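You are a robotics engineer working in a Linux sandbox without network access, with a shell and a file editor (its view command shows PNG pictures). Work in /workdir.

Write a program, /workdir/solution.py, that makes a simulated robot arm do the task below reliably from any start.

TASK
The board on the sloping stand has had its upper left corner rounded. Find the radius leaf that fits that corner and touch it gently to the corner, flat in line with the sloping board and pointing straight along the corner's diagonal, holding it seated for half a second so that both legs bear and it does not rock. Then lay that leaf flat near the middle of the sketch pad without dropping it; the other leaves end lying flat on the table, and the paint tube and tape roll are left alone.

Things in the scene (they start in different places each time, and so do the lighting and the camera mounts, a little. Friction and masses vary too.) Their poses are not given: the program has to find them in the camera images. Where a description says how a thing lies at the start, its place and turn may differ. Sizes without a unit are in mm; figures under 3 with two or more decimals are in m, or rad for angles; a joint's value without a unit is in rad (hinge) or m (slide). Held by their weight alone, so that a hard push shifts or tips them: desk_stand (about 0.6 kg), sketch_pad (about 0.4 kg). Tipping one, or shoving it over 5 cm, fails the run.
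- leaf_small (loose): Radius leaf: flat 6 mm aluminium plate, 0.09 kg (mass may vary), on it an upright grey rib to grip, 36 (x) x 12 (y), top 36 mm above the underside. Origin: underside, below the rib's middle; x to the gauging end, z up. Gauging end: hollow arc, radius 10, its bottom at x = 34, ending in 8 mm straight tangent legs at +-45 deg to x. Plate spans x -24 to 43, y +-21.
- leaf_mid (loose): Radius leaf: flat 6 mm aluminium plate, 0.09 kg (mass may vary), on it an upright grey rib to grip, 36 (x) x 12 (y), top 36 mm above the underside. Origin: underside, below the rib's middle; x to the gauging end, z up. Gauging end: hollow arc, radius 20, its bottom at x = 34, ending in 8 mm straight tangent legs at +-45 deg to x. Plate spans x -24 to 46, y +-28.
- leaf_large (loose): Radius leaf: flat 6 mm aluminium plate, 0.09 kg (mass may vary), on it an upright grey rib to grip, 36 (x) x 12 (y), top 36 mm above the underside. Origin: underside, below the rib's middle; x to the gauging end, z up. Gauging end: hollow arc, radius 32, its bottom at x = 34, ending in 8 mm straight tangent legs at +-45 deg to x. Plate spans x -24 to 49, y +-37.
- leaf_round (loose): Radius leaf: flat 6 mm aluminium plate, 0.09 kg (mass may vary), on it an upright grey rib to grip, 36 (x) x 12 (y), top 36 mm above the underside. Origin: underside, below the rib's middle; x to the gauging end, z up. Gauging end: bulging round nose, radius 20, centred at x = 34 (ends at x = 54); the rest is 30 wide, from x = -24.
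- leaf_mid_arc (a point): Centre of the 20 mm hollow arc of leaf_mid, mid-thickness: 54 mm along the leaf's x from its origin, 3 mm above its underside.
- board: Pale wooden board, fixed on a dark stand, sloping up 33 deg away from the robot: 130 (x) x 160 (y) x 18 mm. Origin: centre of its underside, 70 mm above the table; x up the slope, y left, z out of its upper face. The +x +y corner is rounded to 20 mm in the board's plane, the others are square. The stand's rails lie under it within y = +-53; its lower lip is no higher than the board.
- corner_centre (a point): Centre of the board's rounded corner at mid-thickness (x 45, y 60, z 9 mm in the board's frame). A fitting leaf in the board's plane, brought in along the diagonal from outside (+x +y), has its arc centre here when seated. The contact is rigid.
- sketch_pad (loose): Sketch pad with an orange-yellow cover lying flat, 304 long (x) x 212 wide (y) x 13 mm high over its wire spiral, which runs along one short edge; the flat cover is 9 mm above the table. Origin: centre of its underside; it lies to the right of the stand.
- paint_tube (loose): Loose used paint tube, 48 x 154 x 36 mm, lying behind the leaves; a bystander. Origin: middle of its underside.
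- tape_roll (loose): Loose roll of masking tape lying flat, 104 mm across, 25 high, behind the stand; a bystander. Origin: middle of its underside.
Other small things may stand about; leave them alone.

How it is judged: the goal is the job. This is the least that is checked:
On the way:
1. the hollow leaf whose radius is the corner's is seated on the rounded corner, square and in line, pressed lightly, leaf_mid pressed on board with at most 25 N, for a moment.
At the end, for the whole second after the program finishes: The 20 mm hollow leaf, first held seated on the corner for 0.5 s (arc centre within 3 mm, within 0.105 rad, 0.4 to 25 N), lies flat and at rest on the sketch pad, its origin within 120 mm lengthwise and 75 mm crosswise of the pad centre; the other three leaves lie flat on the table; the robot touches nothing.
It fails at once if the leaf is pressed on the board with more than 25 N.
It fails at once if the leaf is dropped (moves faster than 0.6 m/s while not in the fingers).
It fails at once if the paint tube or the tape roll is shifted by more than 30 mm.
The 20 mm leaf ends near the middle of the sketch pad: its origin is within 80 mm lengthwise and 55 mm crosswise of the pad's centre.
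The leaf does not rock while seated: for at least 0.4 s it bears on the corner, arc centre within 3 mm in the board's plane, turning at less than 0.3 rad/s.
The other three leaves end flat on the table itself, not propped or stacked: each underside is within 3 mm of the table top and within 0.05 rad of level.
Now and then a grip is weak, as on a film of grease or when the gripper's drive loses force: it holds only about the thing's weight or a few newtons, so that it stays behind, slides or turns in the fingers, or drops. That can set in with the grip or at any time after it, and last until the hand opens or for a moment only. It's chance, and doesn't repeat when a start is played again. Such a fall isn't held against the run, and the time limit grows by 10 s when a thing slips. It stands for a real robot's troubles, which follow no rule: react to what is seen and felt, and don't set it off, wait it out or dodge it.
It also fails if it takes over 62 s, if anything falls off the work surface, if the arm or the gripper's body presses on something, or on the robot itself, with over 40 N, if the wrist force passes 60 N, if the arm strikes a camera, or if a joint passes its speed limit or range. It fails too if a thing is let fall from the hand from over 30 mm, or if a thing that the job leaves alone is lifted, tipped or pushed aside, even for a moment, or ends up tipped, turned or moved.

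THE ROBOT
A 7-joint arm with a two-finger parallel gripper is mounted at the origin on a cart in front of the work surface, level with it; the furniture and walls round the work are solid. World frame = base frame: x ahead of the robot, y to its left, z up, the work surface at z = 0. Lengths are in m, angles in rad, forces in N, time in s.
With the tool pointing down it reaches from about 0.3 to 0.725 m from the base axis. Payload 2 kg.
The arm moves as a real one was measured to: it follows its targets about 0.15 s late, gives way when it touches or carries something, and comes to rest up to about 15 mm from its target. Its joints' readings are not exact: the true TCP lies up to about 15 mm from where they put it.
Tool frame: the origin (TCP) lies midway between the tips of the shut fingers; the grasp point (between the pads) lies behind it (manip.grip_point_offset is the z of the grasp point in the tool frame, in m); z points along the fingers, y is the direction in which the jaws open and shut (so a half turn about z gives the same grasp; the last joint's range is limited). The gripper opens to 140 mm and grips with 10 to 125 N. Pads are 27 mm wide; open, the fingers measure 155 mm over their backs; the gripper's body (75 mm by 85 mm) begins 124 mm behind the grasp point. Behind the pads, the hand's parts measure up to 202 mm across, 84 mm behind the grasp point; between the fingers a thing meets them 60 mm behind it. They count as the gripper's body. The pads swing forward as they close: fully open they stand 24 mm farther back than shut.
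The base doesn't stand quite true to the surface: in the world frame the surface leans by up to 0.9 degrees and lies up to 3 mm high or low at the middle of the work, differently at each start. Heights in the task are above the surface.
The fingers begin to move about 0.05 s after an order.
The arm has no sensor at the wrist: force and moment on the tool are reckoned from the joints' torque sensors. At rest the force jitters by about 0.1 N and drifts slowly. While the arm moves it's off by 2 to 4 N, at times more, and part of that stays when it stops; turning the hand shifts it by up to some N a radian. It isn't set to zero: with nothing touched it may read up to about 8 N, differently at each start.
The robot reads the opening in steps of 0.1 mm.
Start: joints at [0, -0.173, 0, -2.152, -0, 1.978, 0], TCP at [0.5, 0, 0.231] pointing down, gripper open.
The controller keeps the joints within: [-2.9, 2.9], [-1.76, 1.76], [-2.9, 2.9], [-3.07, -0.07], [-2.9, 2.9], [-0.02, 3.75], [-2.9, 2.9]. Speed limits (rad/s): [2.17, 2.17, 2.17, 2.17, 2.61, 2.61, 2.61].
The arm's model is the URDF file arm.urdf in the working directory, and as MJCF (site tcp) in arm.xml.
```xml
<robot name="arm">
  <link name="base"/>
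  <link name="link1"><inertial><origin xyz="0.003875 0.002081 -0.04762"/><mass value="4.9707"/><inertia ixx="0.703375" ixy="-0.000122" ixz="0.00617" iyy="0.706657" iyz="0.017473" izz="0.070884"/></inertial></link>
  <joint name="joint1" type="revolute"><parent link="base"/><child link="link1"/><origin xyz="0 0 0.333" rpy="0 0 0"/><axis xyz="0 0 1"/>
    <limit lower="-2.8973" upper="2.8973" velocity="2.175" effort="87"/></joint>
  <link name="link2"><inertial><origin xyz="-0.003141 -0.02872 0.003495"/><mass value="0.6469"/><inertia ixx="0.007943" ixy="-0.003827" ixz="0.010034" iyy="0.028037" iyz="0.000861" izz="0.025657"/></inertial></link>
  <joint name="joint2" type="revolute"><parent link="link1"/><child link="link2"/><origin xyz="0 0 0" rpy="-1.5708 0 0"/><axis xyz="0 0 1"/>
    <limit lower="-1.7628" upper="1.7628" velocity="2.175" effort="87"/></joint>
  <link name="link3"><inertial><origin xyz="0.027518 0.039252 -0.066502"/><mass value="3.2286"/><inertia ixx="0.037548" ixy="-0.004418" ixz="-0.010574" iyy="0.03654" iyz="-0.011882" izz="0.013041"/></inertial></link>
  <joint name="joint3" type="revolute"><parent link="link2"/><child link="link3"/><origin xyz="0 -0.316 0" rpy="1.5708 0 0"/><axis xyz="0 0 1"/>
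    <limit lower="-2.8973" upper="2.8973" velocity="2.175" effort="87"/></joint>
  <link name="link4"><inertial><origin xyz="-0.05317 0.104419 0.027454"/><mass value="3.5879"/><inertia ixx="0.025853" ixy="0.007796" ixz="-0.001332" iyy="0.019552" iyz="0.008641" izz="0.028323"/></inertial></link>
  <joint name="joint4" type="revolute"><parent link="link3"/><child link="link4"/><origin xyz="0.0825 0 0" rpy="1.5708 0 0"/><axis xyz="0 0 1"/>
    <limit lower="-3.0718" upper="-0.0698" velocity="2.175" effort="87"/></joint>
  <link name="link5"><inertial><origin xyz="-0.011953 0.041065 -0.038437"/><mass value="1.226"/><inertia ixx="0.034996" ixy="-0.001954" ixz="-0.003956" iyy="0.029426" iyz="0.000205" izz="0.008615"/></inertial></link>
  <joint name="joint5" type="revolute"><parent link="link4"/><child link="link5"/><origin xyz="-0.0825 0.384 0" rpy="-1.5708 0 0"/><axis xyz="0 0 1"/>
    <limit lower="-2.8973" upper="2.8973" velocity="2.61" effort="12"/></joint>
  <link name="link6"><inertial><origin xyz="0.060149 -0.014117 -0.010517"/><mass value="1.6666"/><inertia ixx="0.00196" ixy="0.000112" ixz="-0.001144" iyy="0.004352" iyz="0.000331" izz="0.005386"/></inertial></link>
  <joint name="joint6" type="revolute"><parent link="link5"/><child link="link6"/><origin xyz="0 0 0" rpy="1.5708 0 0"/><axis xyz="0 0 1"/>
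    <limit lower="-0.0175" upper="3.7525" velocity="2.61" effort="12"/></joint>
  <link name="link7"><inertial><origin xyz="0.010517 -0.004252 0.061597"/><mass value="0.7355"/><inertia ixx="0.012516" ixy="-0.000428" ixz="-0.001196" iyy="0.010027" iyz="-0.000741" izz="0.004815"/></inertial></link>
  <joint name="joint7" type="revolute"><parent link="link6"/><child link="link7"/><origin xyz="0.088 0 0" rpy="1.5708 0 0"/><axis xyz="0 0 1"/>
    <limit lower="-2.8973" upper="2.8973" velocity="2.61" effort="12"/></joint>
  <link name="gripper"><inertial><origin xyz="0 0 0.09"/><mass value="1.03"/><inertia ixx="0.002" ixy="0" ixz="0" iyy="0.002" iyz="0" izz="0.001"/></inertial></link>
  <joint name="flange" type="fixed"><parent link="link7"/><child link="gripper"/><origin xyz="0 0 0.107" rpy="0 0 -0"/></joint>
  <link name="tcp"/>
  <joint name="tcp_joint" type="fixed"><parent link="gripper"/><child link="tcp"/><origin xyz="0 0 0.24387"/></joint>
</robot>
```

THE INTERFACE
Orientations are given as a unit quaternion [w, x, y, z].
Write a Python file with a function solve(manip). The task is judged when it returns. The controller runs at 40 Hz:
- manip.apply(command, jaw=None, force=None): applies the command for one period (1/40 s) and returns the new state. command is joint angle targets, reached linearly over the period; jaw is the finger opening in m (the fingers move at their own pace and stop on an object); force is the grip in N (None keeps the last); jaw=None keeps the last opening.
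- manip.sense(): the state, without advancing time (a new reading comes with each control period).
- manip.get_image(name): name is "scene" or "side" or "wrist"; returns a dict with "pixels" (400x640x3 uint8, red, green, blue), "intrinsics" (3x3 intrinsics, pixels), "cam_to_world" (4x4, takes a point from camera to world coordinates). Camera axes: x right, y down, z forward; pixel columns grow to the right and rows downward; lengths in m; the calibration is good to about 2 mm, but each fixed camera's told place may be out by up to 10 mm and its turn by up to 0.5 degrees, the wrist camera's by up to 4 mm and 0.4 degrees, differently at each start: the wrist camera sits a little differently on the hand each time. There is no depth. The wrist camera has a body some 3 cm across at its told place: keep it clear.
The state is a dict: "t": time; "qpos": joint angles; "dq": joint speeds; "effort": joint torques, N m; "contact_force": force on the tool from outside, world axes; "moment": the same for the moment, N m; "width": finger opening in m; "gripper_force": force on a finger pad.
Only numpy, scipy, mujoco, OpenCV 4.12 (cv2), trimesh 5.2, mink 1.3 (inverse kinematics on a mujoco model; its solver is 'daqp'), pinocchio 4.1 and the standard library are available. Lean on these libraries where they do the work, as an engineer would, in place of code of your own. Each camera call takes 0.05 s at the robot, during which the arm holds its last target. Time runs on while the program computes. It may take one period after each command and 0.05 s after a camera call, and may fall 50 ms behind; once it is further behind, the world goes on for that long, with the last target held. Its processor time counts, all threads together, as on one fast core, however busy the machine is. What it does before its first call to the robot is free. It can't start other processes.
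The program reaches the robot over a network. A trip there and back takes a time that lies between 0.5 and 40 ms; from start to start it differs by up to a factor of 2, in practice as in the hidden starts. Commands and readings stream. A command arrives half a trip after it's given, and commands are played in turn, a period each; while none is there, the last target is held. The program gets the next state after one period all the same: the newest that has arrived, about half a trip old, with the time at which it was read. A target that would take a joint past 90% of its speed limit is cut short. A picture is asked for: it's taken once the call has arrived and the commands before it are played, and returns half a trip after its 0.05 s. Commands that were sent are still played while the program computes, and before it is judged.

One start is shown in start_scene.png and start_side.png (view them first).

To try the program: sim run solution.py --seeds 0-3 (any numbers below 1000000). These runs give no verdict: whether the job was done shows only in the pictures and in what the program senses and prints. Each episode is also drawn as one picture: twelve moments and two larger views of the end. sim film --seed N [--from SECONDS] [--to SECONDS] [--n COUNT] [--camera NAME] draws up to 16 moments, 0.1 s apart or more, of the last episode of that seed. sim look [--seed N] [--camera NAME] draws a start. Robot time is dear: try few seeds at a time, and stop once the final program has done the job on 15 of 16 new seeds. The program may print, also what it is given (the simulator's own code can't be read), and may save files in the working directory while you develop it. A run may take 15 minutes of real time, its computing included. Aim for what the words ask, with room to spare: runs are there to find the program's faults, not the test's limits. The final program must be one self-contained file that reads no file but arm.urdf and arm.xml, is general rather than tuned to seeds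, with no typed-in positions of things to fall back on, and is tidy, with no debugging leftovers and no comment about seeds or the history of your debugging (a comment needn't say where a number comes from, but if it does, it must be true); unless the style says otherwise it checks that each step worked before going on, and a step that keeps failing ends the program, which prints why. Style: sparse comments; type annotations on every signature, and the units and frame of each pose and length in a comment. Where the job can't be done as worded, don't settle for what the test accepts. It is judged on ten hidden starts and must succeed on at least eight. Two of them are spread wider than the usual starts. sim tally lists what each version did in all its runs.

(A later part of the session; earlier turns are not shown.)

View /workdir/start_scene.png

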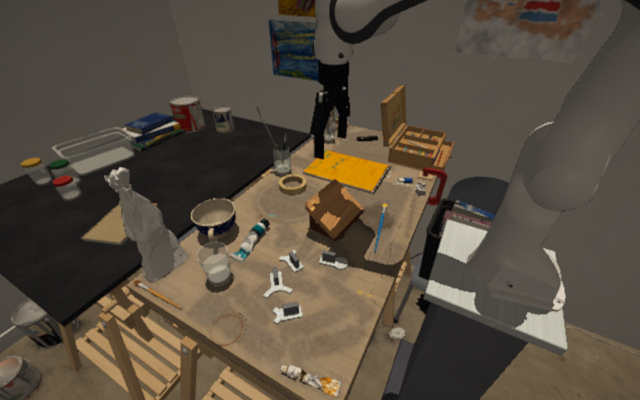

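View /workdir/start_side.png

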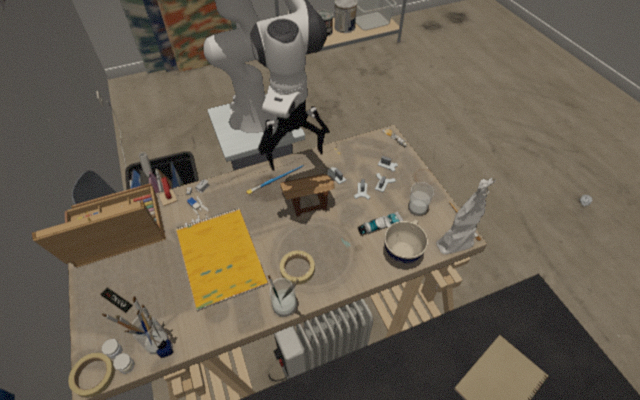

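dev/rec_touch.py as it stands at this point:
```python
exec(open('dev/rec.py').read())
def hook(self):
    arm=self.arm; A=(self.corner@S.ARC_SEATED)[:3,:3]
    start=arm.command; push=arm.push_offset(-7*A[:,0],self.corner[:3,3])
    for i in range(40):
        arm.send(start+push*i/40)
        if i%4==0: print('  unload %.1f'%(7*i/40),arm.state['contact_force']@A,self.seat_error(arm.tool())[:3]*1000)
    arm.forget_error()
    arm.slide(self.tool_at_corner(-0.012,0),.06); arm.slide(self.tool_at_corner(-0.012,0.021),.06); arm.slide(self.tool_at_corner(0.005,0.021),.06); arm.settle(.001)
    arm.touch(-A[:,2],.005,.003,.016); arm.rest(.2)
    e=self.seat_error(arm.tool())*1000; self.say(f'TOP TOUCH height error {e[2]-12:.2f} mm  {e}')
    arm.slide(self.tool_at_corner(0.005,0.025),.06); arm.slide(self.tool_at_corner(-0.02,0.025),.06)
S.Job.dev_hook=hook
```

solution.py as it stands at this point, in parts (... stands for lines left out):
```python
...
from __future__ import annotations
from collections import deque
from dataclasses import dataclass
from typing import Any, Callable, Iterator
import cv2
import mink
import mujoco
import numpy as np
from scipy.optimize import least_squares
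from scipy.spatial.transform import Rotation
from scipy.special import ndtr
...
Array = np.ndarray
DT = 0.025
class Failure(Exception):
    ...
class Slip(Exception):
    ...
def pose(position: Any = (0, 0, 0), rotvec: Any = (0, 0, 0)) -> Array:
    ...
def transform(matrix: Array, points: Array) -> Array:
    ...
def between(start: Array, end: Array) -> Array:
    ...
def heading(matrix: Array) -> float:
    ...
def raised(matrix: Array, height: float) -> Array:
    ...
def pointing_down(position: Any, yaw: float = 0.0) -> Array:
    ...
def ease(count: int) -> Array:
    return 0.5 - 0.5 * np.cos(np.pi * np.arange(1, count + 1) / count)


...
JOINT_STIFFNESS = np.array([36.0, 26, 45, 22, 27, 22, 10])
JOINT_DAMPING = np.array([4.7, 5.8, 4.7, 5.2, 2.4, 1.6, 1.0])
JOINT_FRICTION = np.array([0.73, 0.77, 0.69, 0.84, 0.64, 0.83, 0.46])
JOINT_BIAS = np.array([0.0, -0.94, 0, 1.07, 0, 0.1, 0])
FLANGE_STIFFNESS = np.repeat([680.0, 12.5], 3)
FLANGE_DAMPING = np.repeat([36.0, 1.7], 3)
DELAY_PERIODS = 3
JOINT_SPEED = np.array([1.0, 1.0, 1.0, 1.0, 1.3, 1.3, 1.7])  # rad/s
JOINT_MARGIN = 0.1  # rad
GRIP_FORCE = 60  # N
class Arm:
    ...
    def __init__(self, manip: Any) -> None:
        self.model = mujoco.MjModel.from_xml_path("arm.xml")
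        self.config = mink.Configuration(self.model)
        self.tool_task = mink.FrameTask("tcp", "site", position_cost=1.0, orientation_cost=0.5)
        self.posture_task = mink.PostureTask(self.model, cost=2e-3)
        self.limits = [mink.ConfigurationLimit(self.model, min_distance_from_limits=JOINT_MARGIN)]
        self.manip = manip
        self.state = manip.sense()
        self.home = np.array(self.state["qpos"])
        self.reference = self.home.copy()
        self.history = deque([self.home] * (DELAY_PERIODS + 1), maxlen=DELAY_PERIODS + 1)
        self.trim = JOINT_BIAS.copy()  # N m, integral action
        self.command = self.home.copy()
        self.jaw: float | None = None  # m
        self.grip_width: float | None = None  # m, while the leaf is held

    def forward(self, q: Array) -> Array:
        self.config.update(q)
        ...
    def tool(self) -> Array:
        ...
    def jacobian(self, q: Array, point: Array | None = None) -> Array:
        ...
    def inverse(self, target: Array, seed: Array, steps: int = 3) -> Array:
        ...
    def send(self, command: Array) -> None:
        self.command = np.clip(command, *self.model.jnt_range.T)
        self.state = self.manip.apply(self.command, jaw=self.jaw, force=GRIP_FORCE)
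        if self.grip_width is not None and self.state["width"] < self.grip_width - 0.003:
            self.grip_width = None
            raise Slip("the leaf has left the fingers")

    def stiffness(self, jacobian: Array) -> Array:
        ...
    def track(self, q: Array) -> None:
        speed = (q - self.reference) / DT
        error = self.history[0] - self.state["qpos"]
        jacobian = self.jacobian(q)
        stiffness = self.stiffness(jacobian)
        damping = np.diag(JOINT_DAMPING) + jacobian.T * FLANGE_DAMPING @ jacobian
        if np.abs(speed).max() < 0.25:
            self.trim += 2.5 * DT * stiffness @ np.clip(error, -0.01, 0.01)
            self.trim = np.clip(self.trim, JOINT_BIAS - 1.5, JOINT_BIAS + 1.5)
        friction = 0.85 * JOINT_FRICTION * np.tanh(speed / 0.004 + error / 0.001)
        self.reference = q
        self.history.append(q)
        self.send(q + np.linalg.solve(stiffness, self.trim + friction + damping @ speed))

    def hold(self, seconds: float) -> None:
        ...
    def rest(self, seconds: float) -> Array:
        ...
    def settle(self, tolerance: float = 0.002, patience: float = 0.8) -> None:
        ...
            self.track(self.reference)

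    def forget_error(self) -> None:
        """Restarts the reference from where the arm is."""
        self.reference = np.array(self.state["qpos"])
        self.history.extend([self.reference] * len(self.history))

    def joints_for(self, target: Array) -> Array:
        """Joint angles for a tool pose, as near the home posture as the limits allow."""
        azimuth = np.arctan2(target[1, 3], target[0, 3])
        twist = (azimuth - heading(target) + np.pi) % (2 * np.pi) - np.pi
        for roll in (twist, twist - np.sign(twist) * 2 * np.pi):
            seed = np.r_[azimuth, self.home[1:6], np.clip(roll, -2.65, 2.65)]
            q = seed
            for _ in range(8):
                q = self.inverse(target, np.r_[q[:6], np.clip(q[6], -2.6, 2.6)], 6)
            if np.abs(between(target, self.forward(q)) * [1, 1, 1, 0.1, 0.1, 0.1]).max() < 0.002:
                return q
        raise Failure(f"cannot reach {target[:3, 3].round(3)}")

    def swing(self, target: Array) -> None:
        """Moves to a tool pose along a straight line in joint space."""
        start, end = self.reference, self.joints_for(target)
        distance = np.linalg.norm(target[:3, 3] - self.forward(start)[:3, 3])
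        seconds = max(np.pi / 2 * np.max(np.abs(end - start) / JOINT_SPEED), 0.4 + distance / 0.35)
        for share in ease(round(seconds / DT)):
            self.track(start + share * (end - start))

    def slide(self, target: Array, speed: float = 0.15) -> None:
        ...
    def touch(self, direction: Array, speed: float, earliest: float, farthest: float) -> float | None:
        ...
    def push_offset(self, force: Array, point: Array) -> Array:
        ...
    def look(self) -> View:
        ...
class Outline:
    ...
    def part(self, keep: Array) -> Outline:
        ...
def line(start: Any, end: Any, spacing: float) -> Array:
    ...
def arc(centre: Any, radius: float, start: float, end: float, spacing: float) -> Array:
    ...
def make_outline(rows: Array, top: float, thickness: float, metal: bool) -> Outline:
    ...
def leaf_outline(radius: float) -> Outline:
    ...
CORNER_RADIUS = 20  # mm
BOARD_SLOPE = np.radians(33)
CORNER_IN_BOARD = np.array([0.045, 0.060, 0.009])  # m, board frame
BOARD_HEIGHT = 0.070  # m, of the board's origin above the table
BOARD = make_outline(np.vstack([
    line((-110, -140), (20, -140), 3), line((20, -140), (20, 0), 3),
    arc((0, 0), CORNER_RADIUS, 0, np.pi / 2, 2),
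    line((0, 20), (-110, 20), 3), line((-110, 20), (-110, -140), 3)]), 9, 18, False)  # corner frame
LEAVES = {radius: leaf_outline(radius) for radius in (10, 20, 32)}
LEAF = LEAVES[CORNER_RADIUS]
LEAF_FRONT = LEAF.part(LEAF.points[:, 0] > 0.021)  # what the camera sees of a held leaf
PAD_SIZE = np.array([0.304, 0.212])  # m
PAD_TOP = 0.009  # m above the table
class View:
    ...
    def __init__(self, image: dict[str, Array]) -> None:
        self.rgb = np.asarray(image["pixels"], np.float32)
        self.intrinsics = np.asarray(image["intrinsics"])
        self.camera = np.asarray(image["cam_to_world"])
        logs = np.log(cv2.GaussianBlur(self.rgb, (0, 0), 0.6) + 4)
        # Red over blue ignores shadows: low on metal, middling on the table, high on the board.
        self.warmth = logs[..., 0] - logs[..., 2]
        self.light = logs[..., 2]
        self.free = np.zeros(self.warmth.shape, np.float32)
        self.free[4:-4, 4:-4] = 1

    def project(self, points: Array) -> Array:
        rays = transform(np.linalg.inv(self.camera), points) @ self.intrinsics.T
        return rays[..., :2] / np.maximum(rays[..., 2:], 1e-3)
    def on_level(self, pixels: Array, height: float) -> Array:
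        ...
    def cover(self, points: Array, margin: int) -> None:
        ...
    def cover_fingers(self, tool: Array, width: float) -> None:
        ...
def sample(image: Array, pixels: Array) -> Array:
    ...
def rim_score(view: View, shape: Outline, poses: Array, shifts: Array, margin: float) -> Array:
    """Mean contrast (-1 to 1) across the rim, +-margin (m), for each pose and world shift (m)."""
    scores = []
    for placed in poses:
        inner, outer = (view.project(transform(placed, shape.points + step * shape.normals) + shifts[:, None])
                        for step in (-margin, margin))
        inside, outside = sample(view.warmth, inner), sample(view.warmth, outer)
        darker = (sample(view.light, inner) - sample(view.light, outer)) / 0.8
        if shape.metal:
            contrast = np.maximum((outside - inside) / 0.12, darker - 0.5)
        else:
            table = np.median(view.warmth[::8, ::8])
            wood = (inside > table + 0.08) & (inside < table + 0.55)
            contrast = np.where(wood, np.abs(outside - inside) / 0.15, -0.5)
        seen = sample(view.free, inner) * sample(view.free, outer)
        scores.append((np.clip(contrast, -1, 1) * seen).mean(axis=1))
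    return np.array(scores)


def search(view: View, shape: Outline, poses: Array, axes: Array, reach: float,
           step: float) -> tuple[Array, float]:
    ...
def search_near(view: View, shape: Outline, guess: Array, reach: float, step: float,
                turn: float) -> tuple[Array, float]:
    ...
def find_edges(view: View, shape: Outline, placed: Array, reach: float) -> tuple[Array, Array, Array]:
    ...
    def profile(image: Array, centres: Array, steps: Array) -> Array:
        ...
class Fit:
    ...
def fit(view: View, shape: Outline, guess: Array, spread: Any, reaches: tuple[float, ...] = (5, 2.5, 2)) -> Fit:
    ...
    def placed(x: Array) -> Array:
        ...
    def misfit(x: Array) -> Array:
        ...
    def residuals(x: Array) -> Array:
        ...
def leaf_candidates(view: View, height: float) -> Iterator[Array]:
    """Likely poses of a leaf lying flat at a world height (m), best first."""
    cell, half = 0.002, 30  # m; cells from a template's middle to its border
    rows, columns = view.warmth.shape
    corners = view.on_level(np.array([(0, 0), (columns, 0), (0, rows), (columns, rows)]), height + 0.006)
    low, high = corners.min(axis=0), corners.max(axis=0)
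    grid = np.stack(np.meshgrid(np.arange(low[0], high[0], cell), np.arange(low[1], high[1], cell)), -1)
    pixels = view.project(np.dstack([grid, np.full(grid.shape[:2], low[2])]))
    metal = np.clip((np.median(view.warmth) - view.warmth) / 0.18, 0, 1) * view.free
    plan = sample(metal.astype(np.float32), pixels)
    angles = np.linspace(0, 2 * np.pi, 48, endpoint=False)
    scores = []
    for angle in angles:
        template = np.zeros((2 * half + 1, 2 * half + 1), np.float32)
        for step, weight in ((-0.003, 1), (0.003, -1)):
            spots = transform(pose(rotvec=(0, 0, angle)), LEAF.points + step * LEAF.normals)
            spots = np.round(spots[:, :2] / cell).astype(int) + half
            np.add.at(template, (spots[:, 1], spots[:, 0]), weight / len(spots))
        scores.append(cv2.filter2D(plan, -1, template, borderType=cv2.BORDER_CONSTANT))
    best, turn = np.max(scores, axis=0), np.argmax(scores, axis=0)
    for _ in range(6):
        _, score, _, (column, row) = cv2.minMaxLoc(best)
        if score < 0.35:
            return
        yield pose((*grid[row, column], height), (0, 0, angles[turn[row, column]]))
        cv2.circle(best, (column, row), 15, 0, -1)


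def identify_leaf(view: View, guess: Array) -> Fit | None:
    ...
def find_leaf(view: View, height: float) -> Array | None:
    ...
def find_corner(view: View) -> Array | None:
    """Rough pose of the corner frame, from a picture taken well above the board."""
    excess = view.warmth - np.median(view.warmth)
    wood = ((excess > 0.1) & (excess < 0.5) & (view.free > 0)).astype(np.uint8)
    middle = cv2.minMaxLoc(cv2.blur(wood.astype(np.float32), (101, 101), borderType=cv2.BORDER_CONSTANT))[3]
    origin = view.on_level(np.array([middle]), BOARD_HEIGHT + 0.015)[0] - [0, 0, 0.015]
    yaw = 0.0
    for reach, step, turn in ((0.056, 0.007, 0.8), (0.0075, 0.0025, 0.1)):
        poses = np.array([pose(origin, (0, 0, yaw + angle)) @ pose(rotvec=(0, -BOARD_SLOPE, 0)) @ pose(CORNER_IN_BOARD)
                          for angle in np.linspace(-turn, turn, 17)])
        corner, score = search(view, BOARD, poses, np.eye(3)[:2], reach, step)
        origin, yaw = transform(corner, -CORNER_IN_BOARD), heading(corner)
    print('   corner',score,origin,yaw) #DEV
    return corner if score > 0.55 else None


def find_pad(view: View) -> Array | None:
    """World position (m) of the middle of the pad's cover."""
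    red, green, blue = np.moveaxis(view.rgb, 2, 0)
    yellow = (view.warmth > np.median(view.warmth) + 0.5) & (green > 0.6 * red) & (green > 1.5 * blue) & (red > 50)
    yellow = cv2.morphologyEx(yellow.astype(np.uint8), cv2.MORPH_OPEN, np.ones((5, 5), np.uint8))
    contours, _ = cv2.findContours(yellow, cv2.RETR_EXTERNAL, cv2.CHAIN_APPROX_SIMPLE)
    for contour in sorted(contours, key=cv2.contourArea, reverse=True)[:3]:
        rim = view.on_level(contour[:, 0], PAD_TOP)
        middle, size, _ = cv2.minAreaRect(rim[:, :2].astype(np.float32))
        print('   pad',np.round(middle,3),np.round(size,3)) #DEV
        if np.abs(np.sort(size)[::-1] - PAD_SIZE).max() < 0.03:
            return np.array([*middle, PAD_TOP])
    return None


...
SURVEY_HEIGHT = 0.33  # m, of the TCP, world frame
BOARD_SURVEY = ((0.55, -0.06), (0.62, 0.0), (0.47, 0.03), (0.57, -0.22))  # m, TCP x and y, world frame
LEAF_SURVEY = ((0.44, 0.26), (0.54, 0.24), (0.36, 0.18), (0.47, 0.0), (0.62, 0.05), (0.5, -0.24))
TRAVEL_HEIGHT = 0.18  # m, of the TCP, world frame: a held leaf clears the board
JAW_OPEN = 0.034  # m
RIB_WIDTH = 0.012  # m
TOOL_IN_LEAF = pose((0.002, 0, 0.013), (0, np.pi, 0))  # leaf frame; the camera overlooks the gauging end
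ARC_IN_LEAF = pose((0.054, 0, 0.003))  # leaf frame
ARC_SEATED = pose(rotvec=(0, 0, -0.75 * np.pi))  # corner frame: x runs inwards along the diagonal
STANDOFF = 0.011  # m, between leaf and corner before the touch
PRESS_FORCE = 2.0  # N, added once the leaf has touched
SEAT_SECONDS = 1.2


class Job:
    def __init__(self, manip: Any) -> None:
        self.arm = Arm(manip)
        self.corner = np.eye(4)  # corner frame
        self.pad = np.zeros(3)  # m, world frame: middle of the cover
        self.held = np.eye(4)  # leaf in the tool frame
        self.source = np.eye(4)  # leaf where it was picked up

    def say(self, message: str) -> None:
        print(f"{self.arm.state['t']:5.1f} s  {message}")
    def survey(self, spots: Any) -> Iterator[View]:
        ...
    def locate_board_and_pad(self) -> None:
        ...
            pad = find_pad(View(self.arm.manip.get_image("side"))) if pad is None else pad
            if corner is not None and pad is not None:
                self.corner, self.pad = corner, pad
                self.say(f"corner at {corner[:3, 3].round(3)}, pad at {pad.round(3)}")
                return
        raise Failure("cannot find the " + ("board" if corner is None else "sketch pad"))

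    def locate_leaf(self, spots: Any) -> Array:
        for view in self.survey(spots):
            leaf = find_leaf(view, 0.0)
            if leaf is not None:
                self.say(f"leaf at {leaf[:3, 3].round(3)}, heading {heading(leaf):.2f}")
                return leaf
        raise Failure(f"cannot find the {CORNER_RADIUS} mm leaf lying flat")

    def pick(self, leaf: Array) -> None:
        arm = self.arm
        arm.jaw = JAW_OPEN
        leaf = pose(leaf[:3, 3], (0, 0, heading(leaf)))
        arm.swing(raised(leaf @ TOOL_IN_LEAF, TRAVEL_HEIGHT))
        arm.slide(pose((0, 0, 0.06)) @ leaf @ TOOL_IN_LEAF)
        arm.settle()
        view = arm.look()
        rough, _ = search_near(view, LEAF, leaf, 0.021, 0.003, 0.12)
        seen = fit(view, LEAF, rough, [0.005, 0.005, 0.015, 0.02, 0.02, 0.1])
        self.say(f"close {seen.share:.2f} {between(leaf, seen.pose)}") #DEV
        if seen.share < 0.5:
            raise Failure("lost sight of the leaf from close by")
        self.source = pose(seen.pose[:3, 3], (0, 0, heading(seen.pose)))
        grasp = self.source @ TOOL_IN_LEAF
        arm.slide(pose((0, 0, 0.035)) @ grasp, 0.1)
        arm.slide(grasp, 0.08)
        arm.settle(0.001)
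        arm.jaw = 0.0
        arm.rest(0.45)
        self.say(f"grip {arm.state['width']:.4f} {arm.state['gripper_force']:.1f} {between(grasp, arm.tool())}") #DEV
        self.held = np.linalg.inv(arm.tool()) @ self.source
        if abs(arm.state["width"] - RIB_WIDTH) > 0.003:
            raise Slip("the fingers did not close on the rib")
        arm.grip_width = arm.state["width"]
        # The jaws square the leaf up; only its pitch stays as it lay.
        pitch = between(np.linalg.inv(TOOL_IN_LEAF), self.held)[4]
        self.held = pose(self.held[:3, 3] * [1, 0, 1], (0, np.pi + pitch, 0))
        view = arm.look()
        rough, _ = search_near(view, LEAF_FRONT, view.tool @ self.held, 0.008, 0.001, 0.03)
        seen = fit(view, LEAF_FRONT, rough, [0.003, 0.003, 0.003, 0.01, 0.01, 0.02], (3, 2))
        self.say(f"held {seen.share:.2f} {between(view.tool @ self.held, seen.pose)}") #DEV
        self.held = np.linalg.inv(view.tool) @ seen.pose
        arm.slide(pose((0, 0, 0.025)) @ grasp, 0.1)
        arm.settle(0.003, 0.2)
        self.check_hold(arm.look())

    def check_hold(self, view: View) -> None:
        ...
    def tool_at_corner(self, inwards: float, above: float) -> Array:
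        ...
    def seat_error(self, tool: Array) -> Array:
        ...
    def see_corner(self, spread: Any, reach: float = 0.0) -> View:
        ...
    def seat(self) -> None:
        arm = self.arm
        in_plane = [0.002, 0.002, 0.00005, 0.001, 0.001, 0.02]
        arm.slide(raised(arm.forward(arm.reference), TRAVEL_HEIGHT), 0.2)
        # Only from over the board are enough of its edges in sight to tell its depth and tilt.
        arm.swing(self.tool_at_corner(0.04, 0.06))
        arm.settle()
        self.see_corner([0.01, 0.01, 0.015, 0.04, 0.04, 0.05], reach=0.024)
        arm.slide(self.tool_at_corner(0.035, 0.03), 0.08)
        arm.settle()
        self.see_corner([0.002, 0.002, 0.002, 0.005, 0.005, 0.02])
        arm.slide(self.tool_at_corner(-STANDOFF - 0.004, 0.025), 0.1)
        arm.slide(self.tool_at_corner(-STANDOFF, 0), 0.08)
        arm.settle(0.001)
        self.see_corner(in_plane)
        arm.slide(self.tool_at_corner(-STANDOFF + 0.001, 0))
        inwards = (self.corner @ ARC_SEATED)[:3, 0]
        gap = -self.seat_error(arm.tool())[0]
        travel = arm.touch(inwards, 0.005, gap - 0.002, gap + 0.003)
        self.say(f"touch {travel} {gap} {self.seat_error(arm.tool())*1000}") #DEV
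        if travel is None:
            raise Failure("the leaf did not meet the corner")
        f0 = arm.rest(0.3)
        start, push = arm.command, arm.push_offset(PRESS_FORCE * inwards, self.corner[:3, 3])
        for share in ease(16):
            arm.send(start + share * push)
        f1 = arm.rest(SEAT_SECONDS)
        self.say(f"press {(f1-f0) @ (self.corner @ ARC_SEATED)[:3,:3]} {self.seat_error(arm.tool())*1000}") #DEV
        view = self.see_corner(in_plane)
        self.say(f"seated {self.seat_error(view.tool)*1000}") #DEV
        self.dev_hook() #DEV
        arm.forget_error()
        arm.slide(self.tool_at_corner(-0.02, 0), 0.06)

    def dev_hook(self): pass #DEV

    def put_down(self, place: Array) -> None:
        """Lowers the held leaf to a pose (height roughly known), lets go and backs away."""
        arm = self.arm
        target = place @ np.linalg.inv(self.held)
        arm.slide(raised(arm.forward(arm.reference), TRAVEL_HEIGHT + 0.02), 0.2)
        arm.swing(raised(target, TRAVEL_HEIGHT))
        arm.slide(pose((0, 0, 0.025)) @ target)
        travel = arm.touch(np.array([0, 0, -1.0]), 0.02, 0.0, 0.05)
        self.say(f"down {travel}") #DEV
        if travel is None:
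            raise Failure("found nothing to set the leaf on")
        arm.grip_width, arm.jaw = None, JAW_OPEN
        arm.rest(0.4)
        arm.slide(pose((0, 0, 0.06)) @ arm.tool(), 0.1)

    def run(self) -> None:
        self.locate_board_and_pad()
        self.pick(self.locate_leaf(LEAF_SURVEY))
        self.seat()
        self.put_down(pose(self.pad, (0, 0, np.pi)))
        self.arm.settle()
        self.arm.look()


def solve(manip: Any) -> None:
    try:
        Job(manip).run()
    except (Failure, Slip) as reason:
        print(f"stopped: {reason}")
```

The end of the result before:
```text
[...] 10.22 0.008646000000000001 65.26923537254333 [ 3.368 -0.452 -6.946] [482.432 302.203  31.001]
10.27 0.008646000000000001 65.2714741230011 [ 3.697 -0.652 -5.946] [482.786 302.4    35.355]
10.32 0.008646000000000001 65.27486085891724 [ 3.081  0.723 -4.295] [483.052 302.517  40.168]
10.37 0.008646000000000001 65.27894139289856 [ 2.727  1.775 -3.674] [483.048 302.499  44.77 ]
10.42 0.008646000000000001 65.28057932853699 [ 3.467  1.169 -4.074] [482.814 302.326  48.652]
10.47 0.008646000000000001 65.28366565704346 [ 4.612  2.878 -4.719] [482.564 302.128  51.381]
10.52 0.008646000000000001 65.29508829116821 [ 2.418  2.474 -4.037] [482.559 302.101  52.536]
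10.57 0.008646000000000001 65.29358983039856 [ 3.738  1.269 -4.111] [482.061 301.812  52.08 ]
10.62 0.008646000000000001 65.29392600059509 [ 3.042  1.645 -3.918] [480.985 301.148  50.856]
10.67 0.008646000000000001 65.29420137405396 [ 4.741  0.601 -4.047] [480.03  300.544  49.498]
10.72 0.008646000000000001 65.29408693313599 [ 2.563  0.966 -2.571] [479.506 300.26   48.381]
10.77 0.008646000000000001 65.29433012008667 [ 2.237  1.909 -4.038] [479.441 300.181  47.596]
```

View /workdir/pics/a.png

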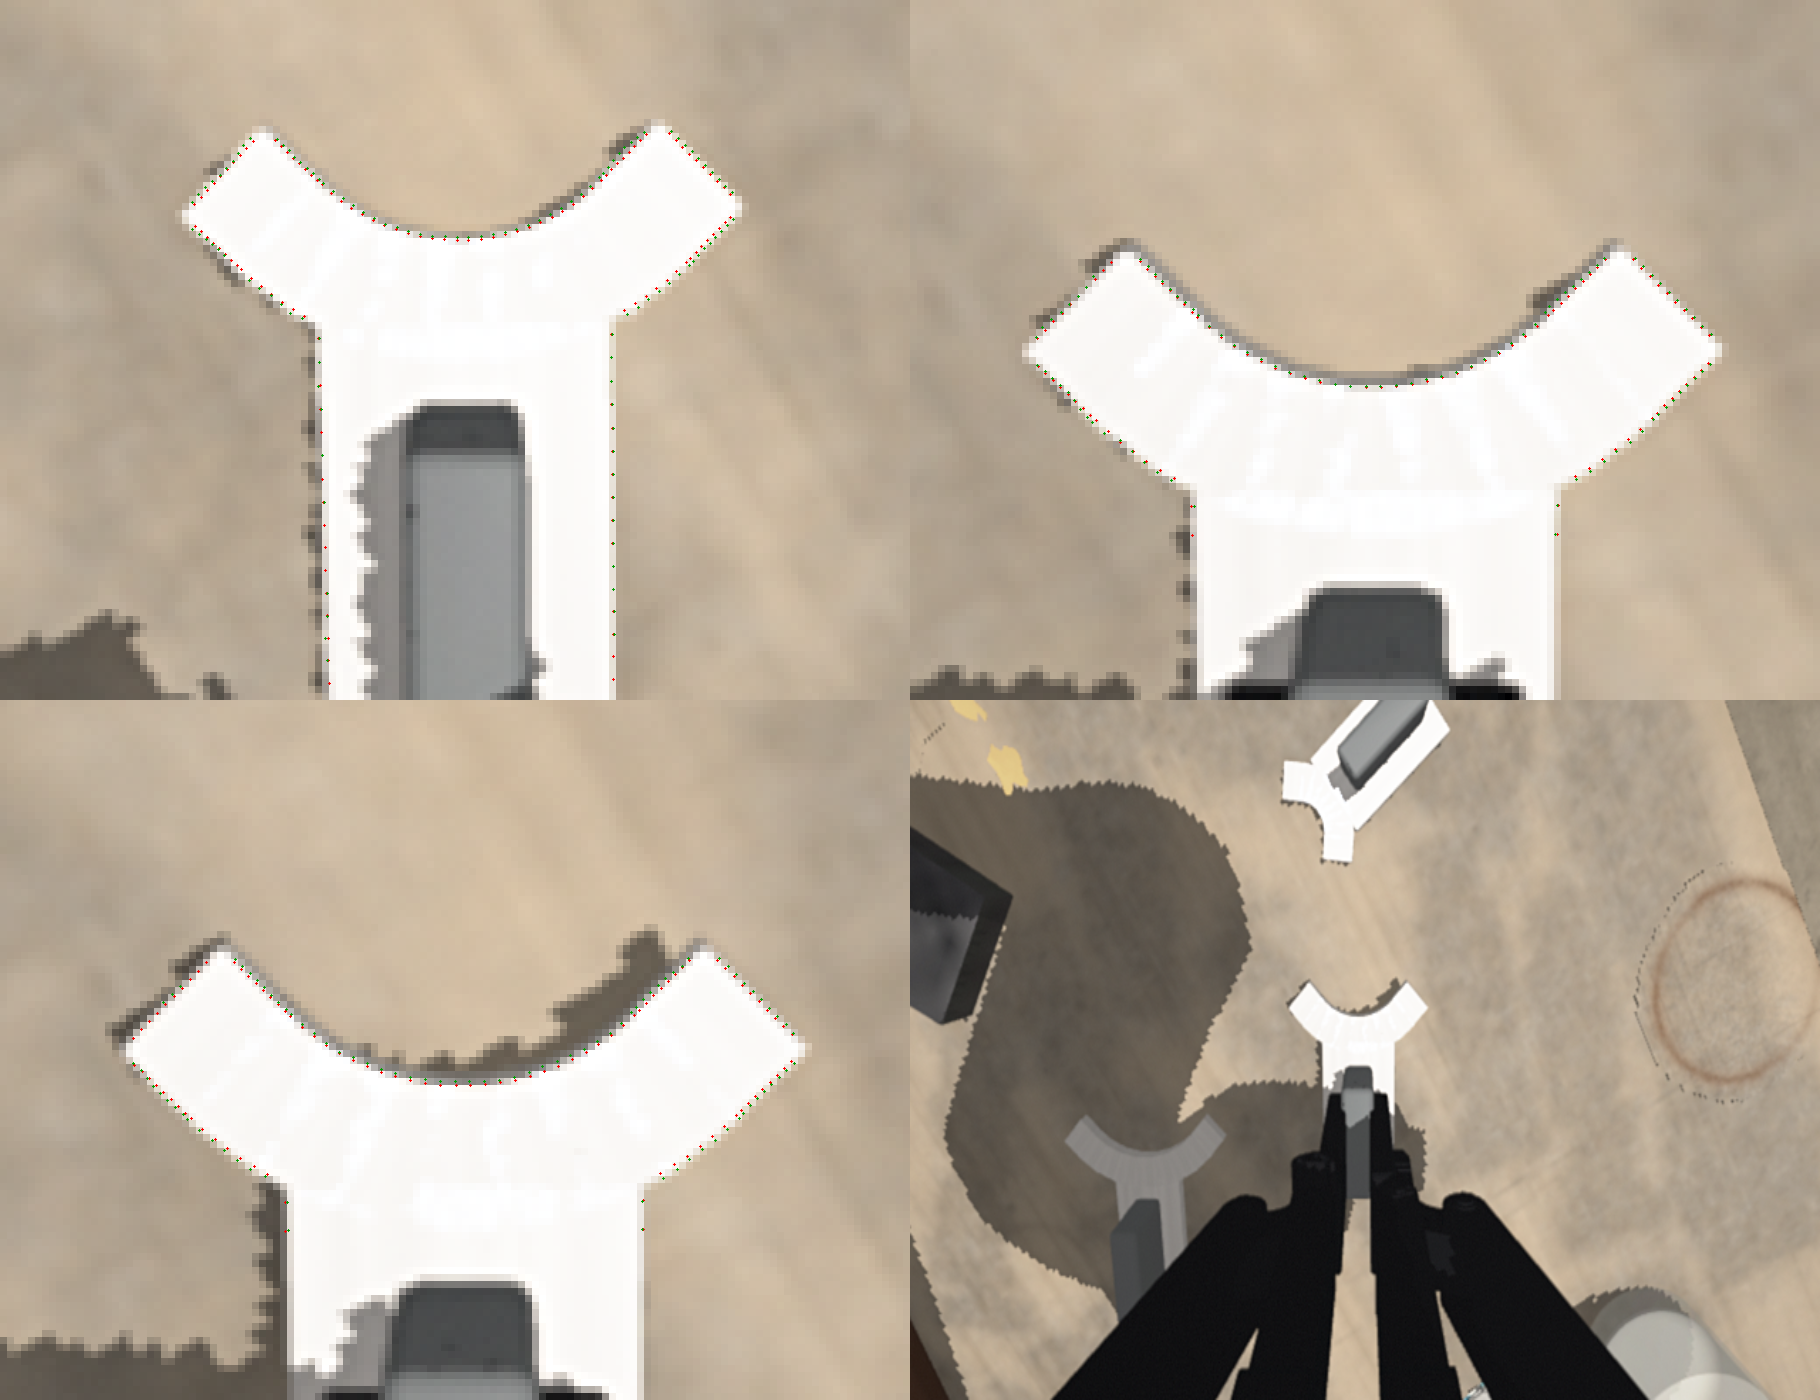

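```bash
cd /workdir; cat > dev/ed.py <<'E'
def sub(*pairs):
    s=open('/workdir/solution.py').read()
    for a,b in pairs:
        assert s.count(a)==1,(s.count(a),a)
        s=s.replace(a,b)
    open('/workdir/solution.py','w').write(s)
def block(start,end,new):
    s=open('/workdir/solution.py').read(); i=s.index(start); j=s.index(end,i) if end else len(s)
    open('/workdir/solution.py','w').write(s[:i]+new+s[j:])
E
python - <<'E'
exec(open('dev/ed.py').read())
sub(("    return 0.5 - 0.5 * np.cos(np.pi * np.arange(1, count + 1) / count)","    share = np.arange(1, count + 1) / count\n    return share ** 3 * (10 - 15 * share + 6 * share ** 2)"),
("        self.trim = JOINT_BIAS.copy()","        self.speed = np.zeros(7)\n        self.trim = JOINT_BIAS.copy()"),
("""        self.reference = q
        self.history.append(q)
        self.send(q + np.linalg.solve(stiffness, self.trim + friction + damping @ speed))""",
"""        inertia = np.zeros(7)
        mujoco.mj_makeM(self.model, self.config.data)
        mujoco.mj_mulM(self.model, self.config.data, inertia, np.clip((speed - self.speed) / DT, -6, 6))
        self.reference, self.speed = q, speed
        self.history.append(q)
        self.send(q + np.linalg.solve(stiffness, self.trim + friction + damping @ speed + inertia))"""),
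("        self.reference = np.array(self.state[\"qpos\"])\n","        self.reference, self.speed = np.array(self.state[\"qpos\"]), np.zeros(7)\n"),
("max(np.pi / 2 * np.max(","max(1.6 * np.max("),
("RIB_WIDTH) > 0.003:","RIB_WIDTH) > 0.005:"),
("""self.grip_width - 0.003:
            self.grip_width = None
            raise Slip("the leaf has left the fingers")
""","""self.grip_width - 0.004:
            self.grip_width, self.needs_firm_grip = None, False
            raise Slip("the leaf has left the fingers")
        self.weak_time = self.weak_time + DT if self.state["gripper_force"] < GRIP_FORCE / 3 else 0.0
        if self.needs_firm_grip and self.weak_time > 0.1:
            self.needs_firm_grip = False
            raise Slip("the grip has lost its force")
"""),
("while the leaf is held\n","while the leaf is held\n        self.needs_firm_grip = False\n        self.weak_time = 0.0\n"),
("        arm.grip_width = arm.state[\"width\"]\n","        arm.grip_width, arm.needs_firm_grip = arm.state[\"width\"], True\n"),
("        self.free[4:-4, 4:-4] = 1\n","""        self.free[4:-4, 4:-4] = 1
        sparse = self.warmth[::6, ::6]
        self.table = float(np.median(sparse[(sparse < 0.8) & (self.rgb[::6, ::6, 0] > 50)]))  # the table's warmth
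        self.tool = np.eye(4)
"""),
("            table = np.median(view.warmth[::8, ::8])\n            wood = (inside > table + 0.08) & (inside < table + 0.55)","            wood = (inside > view.table - 0.05) & (inside < view.table + 0.55)"),
("(np.median(view.warmth) - view.warmth)","(view.table - view.warmth)"),
("view.warmth - np.median(view.warmth)","view.warmth - view.table"),
("np.median(view.warmth) + 0.5","view.table + 0.5"),
("    low, high = corners.min(axis=0), corners.max(axis=0)\n","    low, high = np.maximum(corners.min(axis=0), [0.2, -0.6, -1]), np.minimum(corners.max(axis=0), [0.8, 0.6, 1])\n"),
("cell, half = 0.002, 30","cell, half = 0.0025, 23"),
)
block("    def put_down(","def solve(",'''    def put_down(self, place: Array) -> None:
        """Lowers the held leaf onto a place whose height is roughly known, lets go and rises."""
        arm = self.arm
        arm.needs_firm_grip = False
        target = place @ np.linalg.inv(self.held)
        self.whereabouts = None
        if np.linalg.norm(between(target, arm.tool())[:2]) > 0.02:
            if np.linalg.norm(self.seat_error(arm.tool())[:3]) < STANDOFF + 0.004:
                arm.slide(self.tool_at_corner(-0.016, 0.002), 0.06)
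            now = arm.forward(arm.reference)
            arm.slide(raised(now, max(now[2, 3], TRAVEL_HEIGHT)), 0.2)
            arm.swing(raised(target, TRAVEL_HEIGHT))
        arm.slide(raised(target, min(target[2, 3] + 0.025, arm.tool()[2, 3])))
        travel = arm.touch(np.array([0, 0, -1.0]), 0.02, -0.01, 0.05)
        self.say(f"down {travel}") #DEV
        if travel is None:
            raise Failure("found nothing to set the leaf on")
        self.whereabouts = arm.tool() @ self.held
        self.let_go()

    def let_go(self) -> None:
        arm = self.arm
        arm.grip_width, arm.needs_firm_grip, arm.jaw = None, False, JAW_OPEN
        arm.rest(0.3)
        arm.slide(pose((0, 0, LOOK_HEIGHT)) @ arm.forward(arm.reference), 0.12)

    def lies_on_pad(self, leaf: Array) -> bool:
        return bool(np.linalg.norm(leaf[:2, 3] - self.pad[:2]) < 0.04)

    def advance(self) -> bool:
        """Carries the job on from wherever it stands; True once it is seen to be done."""
        if self.arm.grip_width is not None:
            place = pose(self.pad, (0, 0, heading(self.corner @ ARC_SEATED)))
            self.put_down(place if self.gauged else self.source)
        leaf = self.locate_leaf()
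        if self.gauged and self.lies_on_pad(leaf):
            return True
        self.pick(leaf)
        if not self.gauged:
            self.seat()
            self.gauged = True
        return False

    def run(self) -> None:
        self.locate_board_and_pad()
        for _ in range(ATTEMPTS):
            try:
                if self.advance():
                    self.say("done: the leaf lies on the pad")
                    return
            except (Failure, Slip) as trouble:
                self.say(str(trouble))
                self.arm.needs_firm_grip = False
                self.arm.halt()
        raise Failure(f"not done after {ATTEMPTS} attempts")


''')
block("    def locate_leaf(","        grasp = self.source",'''    def see_leaf(self, guess: Array) -> Array | None:
        """The leaf's pose from a picture taken just above it, if it lies flat near the guess."""
        self.arm.settle()
        view = self.arm.look()
        level = pose(guess[:3, 3], (0, 0, heading(guess)))
        rough, _ = search_near(view, LEAF, level, 0.021, 0.003, 0.15)
        seen = fit(view, LEAF, rough, [0.005, 0.005, 0.015, 0.02, 0.02, 0.1])
        self.say(f"close {seen.share:.2f} {between(level, seen.pose)*1000}") #DEV
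        return pose(seen.pose[:3, 3], (0, 0, heading(seen.pose))) if seen.share > 0.55 else None

    def locate_leaf(self) -> Array:
        """Finds the fitting leaf and leaves the open hand just above it."""
        arm = self.arm
        guess, self.whereabouts = self.whereabouts, None
        leaf = None if guess is None else self.see_leaf(guess)
        if leaf is not None:
            return leaf
        here = arm.forward(arm.reference)
        spots = LEAF_SURVEY
        if here[2, 3] < SURVEY_HEIGHT - 0.01:
            spots = (here[:2, 3] - [0.02, 0], *spots)
            arm.slide(raised(here, max(here[2, 3], TRAVEL_HEIGHT)), 0.2)
        for view in self.survey(spots):
            guess = find_leaf(view, PAD_TOP / 2)
            if guess is None:
                continue
            self.say(f"leaf at {guess[:3, 3].round(3)}, heading {heading(guess):.2f}")
            grasp = pose(guess[:3, 3], (0, 0, heading(guess))) @ TOOL_IN_LEAF
            arm.jaw = JAW_OPEN
            arm.swing(raised(grasp, TRAVEL_HEIGHT))
            arm.slide(pose((0, 0, LOOK_HEIGHT)) @ grasp, 0.2)
            leaf = self.see_leaf(guess)
            if leaf is None:
                raise Failure("lost sight of the leaf from close by")
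            return leaf
        raise Failure(f"cannot find the {CORNER_RADIUS} mm leaf lying flat")

    def pick(self, leaf: Array) -> None:
        arm = self.arm
        self.source = leaf
''')
sub(("""            raise Slip("the fingers did not close on the rib")""","""            self.whereabouts = leaf
            self.let_go()
            raise Failure("the fingers did not close on the rib")"""),
("SEAT_SECONDS = 1.2\n","SEAT_SECONDS = 1.2\nLOOK_HEIGHT = 0.06  # m, of the hand above its grasp for the close look\nATTEMPTS = 7\n"),
("where it was picked up\n","where it was picked up\n        self.whereabouts: Array | None = None  # leaf, if it was just let go below the hand\n        self.gauged = False\n"),
("    def joints_for(",'''    def halt(self) -> None:
        """Brakes the reference to a stop."""
        while np.abs(self.speed).max() > 0.02:
            self.track(self.reference + 0.75 * self.speed * DT)

    def joints_for('''),
("""                self.arm.needs_firm_grip = False
                self.arm.halt()
""","""                self.arm.needs_firm_grip = False
"""),
("""done.\"\"\"
""","""done.\"\"\"
        self.arm.halt()
"""),
("        self.dev_hook() #DEV\n        arm.forget_error()\n        arm.slide(self.tool_at_corner(-0.02, 0), 0.06)\n","        self.dev_hook() #DEV\n        arm.forget_error()\n"),
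("except (Failure, Slip) as reason","except Failure as reason"),
)
E
sim run dev/rec_touch.py --seeds 0-1
```

```text
seed 0: stopped at 82.00 s: out of time (82.0 s, 1.23 s of it while the program computed)
  peaks (forces smoothed over 0.04 s; joint_speed as a share of its limit): {'wrist_N': 4.62, 'joint_speed': 0.56}
  printed:
       corner 0.7282561659812927 [ 0.448 -0.008  0.07 ] -0.19999999999999998
       pad [ 0.566 -0.21 ] [0.299 0.216]
      0.9 s  corner at [0.492 0.045 0.102], pad at [ 0.566 -0.21   0.009]
       merit {10: 0.47, 20: 0.99, 32: 0.19} [0.49 0.29]
      2.6 s  leaf at [0.488 0.29  0.011], heading 2.57
      5.3 s  close 0.88 [  9.672  -5.888  -1.051 -19.456   3.685  21.513]
      7.2 s  grip 0.0092 61.2 [-0.    -0.001 -0.001  0.001  0.    -0.001]
      7.2 s  held 0.97 [ 0.002  0.     0.002 -0.004  0.003  0.002]
      8.0 s  hold 0.92 [ 0.028  0.049 -0.029 -1.508  0.384  0.246] bloom 0.35
     11.3 s  hold 0.93 [ 1.169  0.128 -0.735  0.693  1.085  6.149] bloom 0.07
     11.3 s  the leaf has moved in the fingers
     15.6 s  down 0.021669647013471738
     16.9 s  close 0.91 [-0.886  1.221 -2.815 -5.703  4.47   0.069]
     18.9 s  grip 0.0090 61.1 [ 0.    -0.    -0.     0.001 -0.     0.001]
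     18.9 s  held 0.98 [ 0.002  0.     0.    -0.006  0.003  0.007]
     19.7 s  hold 0.92 [ 0.099  0.035  0.221 -1.322  0.401 -2.294] bloom 0.37
     22.9 s  hold 0.74 [ 0.194 -0.011  1.744  0.296  0.474  4.63 ] bloom 0.06
     22.9 s  board 0.94 [ -6.397 -12.595  13.434   6.992   7.572  -5.669] bloom 0.18
     23.8 s  hold 0.96 [ 0.229 -0.208  1.198  1.143  0.822  2.762] bloom 0.07
     23.8 s  board 0.93 [ 0.127 -0.599  0.624 -2.606  1.871  0.479] bloom 0.09
     25.4 s  hold 0.93 [ 0.573 -0.148  2.307  1.951  0.428  5.035] bloom -0.08
     25.4 s  the leaf has moved in the fingers
     30.1 s  down 0.026188622963722846
     31.4 s  close 0.88 [-1.992  1.369 -0.978 -8.43   1.724 -3.287]
     33.4 s  grip 0.0092 61.1 [-0. -0. -0.  0.  0. -0.]
     33.4 s  held 0.99 [ 0.002  0.     0.002 -0.     0.002  0.005]
     34.2 s  hold 0.94 [ 0.097  0.003  0.29  -0.202  0.072 -1.786] bloom 0.31
     37.6 s  hold 0.92 [-1.951  0.324 -6.786 -1.136  1.504  2.925] bloom 0.31
     37.6 s  the leaf has moved in the fingers
     41.7 s  down 0.018630663199046715
     43.0 s  close 0.91 [-3.785  1.398 -8.055 -4.674  6.273 -2.679]
     44.9 s  grip 0.0092 61.2 [ 0.    -0.    -0.001  0.001  0.     0.001]
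     45.0 s  held 1.00 [ 0.002  0.     0.001 -0.006  0.003  0.003]
     45.8 s  hold 0.88 [ 0.299  0.032  1.21  -1.616 -0.275 -5.955] bloom 0.39
     49.1 s  hold 0.94 [0.069 0.06  1.806 1.03  1.378 8.928] bloom -0.01
     49.1 s  board 0.94 [-0.281  0.988  0.273  2.434  6.754 -0.755] bloom 0.14
     50.1 s  hold 0.89 [ 0.255 -0.097  1.813  0.696  1.045  9.2  ] bloom 0.00
     50.1 s  board 0.95 [ 0.339 -0.965  0.139 -2.43  -1.886  0.445] bloom 0.05
     51.7 s  hold 0.94 [ 0.59  -0.116  2.475  2.116  0.802  7.965] bloom -0.12
     51.7 s  the leaf has moved in the fingers
     56.3 s  down 0.02490237584086394
     57.6 s  close 0.91 [ -2.044   1.319  -0.898 -18.432   4.198  -1.437]
     59.5 s  grip 0.0092 61.2 [-0.    -0.    -0.     0.001 -0.     0.001]
     59.6 s  held 0.98 [ 0.002  0.     0.002 -0.006  0.003  0.004]
     60.3 s  hold 0.93 [-0.059  0.052 -0.404 -1.328  0.126  0.906] bloom 0.39
     63.7 s  hold 0.93 [-0.055  0.108  1.129  0.542  1.161  8.786] bloom 0.01
     63.7 s  board 0.95 [-0.327  0.976 -0.117  1.363  0.634 -0.514] bloom 0.11
     64.7 s  hold 0.89 [ 0.027 -0.106  0.707  0.67   0.776  7.763] bloom 0.05
     64.7 s  board 0.94 [ 0.336 -0.872  0.004 -1.897 -1.704  0.445] bloom 0.04
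     66.3 s  hold 0.90 [ 0.44  -0.075  1.96   1.558  0.406  8.145] bloom -0.13
     66.3 s  board 0.91 [ 0.396 -0.003  0.    -0.002  0.019  1.372] bloom 0.03
     68.8 s  touch 0.010749816424259147 0.01054617652831169 [ 0.182  0.039  0.115 -0.199  1.465  0.537]
     70.8 s  press [-1.839  1.458 -1.353] [ 2.563 -0.004  0.294  0.594 -0.428 -1.436]
     70.8 s  hold 0.92 [ 1.619 -0.275  8.943  1.054 -0.276  9.284] bloom -1.22
     70.8 s  the leaf has moved in the fingers
     75.5 s  down 0.024534956911362538
     76.9 s  close 0.93 [-2.251  1.42  -1.841 -7.79   8.009 -2.163]
     78.8 s  grip 0.0092 61.2 [-0.    -0.    -0.     0.     0.     0.001]
     78.9 s  held 1.00 [ 0.002  0.     0.001 -0.003  0.004  0.004]
     79.6 s  hold 0.91 [ 0.079  0.063  0.054 -0.942  0.351 -0.132] bloom 0.41
    saved run 2
seed 1: stopped at 62.00 s: out of time (62.0 s, 1.77 s of it while the program computed)
  peaks (forces smoothed over 0.04 s; joint_speed as a share of its limit): {'wrist_N': 5.67, 'joint_speed': 0.78}
  printed:
       corner 0.7118307948112488 [ 0.545 -0.036  0.07 ] 0.16249999999999995
       pad [ 0.56  -0.314] [0.218 0.3  ]
      1.1 s  corner at [0.568 0.029 0.102], pad at [ 0.56  -0.314  0.009]
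       merit {10: 0.41, 20: 1.0, 32: 0.14} [0.355 0.318]
      2.9 s  leaf at [0.354 0.319 0.003], heading 3.06
      6.0 s  close 0.89 [ 6.469 -8.984  2.816  9.03   1.406 15.684]
      7.9 s  grip 0.0092 61.1 [-0.    -0.    -0.     0.001  0.    -0.001]
      8.0 s  held 0.93 [ 0.001  0.004  0.001  0.009  0.004 -0.001]
      8.8 s  hold 0.89 [ 0.035  0.007  0.221  1.243  1.062 -0.869] bloom 0.13
     12.4 s  hold 0.93 [ 0.297 -0.421  0.446  0.463  0.545  1.332] bloom 0.08
     12.4 s  board 0.89 [-16.389  -8.76    5.801  -3.328  12.326   9.23 ] bloom 0.01
     13.4 s  hold 0.97 [ 0.133 -0.081  0.672 -0.195  0.568  3.555] bloom 0.11
     13.4 s  board 0.87 [-0.746 -0.531 -0.076  1.524  0.472 -0.146] bloom -0.05
     15.0 s  hold 0.95 [ 0.215 -0.106  0.616  1.465  0.292  1.525] bloom 0.15
     15.0 s  board 0.86 [ 0.221  0.003  0.     0.029 -0.198  0.617] bloom -0.07
     17.5 s  touch 0.009992203593333589 0.010409082661402946 [-0.429 -0.144 -0.11   0.281  0.851 -0.094]
     19.4 s  press [-0.471  1.18   1.895] [ 0.745 -0.083  0.453  0.214  0.864  0.041]
     19.4 s  hold 0.89 [ 1.311 -0.309  6.887  0.851 -1.139  0.96 ] bloom -0.90
     19.4 s  the leaf has moved in the fingers
     24.6 s  down 0.025512801154893683
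     25.9 s  close 0.81 [-1.225  1.83   0.618 12.461 -4.326 -1.817]
     27.9 s  grip 0.0092 60.9 [ 0.    -0.    -0.     0.001  0.    -0.001]
     28.0 s  held 0.95 [ 0.002  0.004 -0.001  0.005  0.004 -0.   ]
     28.8 s  hold 0.84 [ 0.086  0.011 -0.053  0.195  0.854  1.564] bloom 0.19
     32.3 s  hold 0.97 [ 0.705 -0.545  1.959  0.238  0.349  1.548] bloom 0.03
     32.3 s  the leaf has moved in the fingers
     37.0 s  down 0.02699355227077152
     38.3 s  close 0.83 [-0.978  1.792  1.636 11.269 -6.622 -4.259]
     40.2 s  grip 0.0090 60.9 [-0.    -0.    -0.     0.001  0.     0.001]
     40.3 s  held 0.95 [ 0.002  0.004 -0.001  0.007  0.005 -0.004]
     41.0 s  hold 0.90 [-0.021 -0.048 -0.178  0.948  1.241  0.131] bloom 0.10
     44.6 s  hold 0.98 [ 0.43  -0.467  1.246 -0.738  0.7    9.34 ] bloom 0.01
     44.6 s  board 0.81 [ 1.525  0.38   0.963 10.31   5.902  2.162] bloom -0.07
     45.6 s  hold 0.94 [ 0.129 -0.091  0.632 -0.919  0.616 11.789] bloom 0.15
     45.6 s  board 0.88 [-0.897 -0.592 -0.429 -5.154 -0.003 -0.182] bloom -0.01
     47.2 s  hold 0.95 [ 0.059 -0.095  0.207  0.073  0.536  7.658] bloom 0.18
     47.2 s  board 0.84 [ 0.259  0.195  0.     0.035 -0.224 -0.206] bloom -0.08
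     49.7 s  touch 0.010129411300650688 0.010377478013598063 [-0.262 -0.07  -0.098  0.206  0.73  -0.022]
     51.6 s  press [-2.25   0.971  2.403] [ 0.835 -0.096  0.499  0.064  0.845  0.05 ]
     51.6 s  hold 0.91 [ 1.279 -0.337  6.939  0.691 -0.926  7.915] bloom -0.90
     51.6 s  the leaf has moved in the fingers
     56.9 s  down 0.026959307281790662
     58.2 s  close 0.85 [-1.58   1.807 -0.697 14.261 -1.75  -1.436]
     60.1 s  grip 0.0092 60.9 [ 0.    -0.    -0.     0.001  0.    -0.   ]
     60.2 s  held 0.90 [ 0.002  0.004 -0.     0.004  0.003 -0.003]
     61.0 s  hold 0.86 [ 0.104  0.024  0.532 -0.097  0.856  0.811] bloom 0.18
    saved run 1
seed 0 drawn, picture: /workdir/pics/film_13_0.png
seed 1 drawn, picture: /workdir/pics/film_13_1.png
2 run
```

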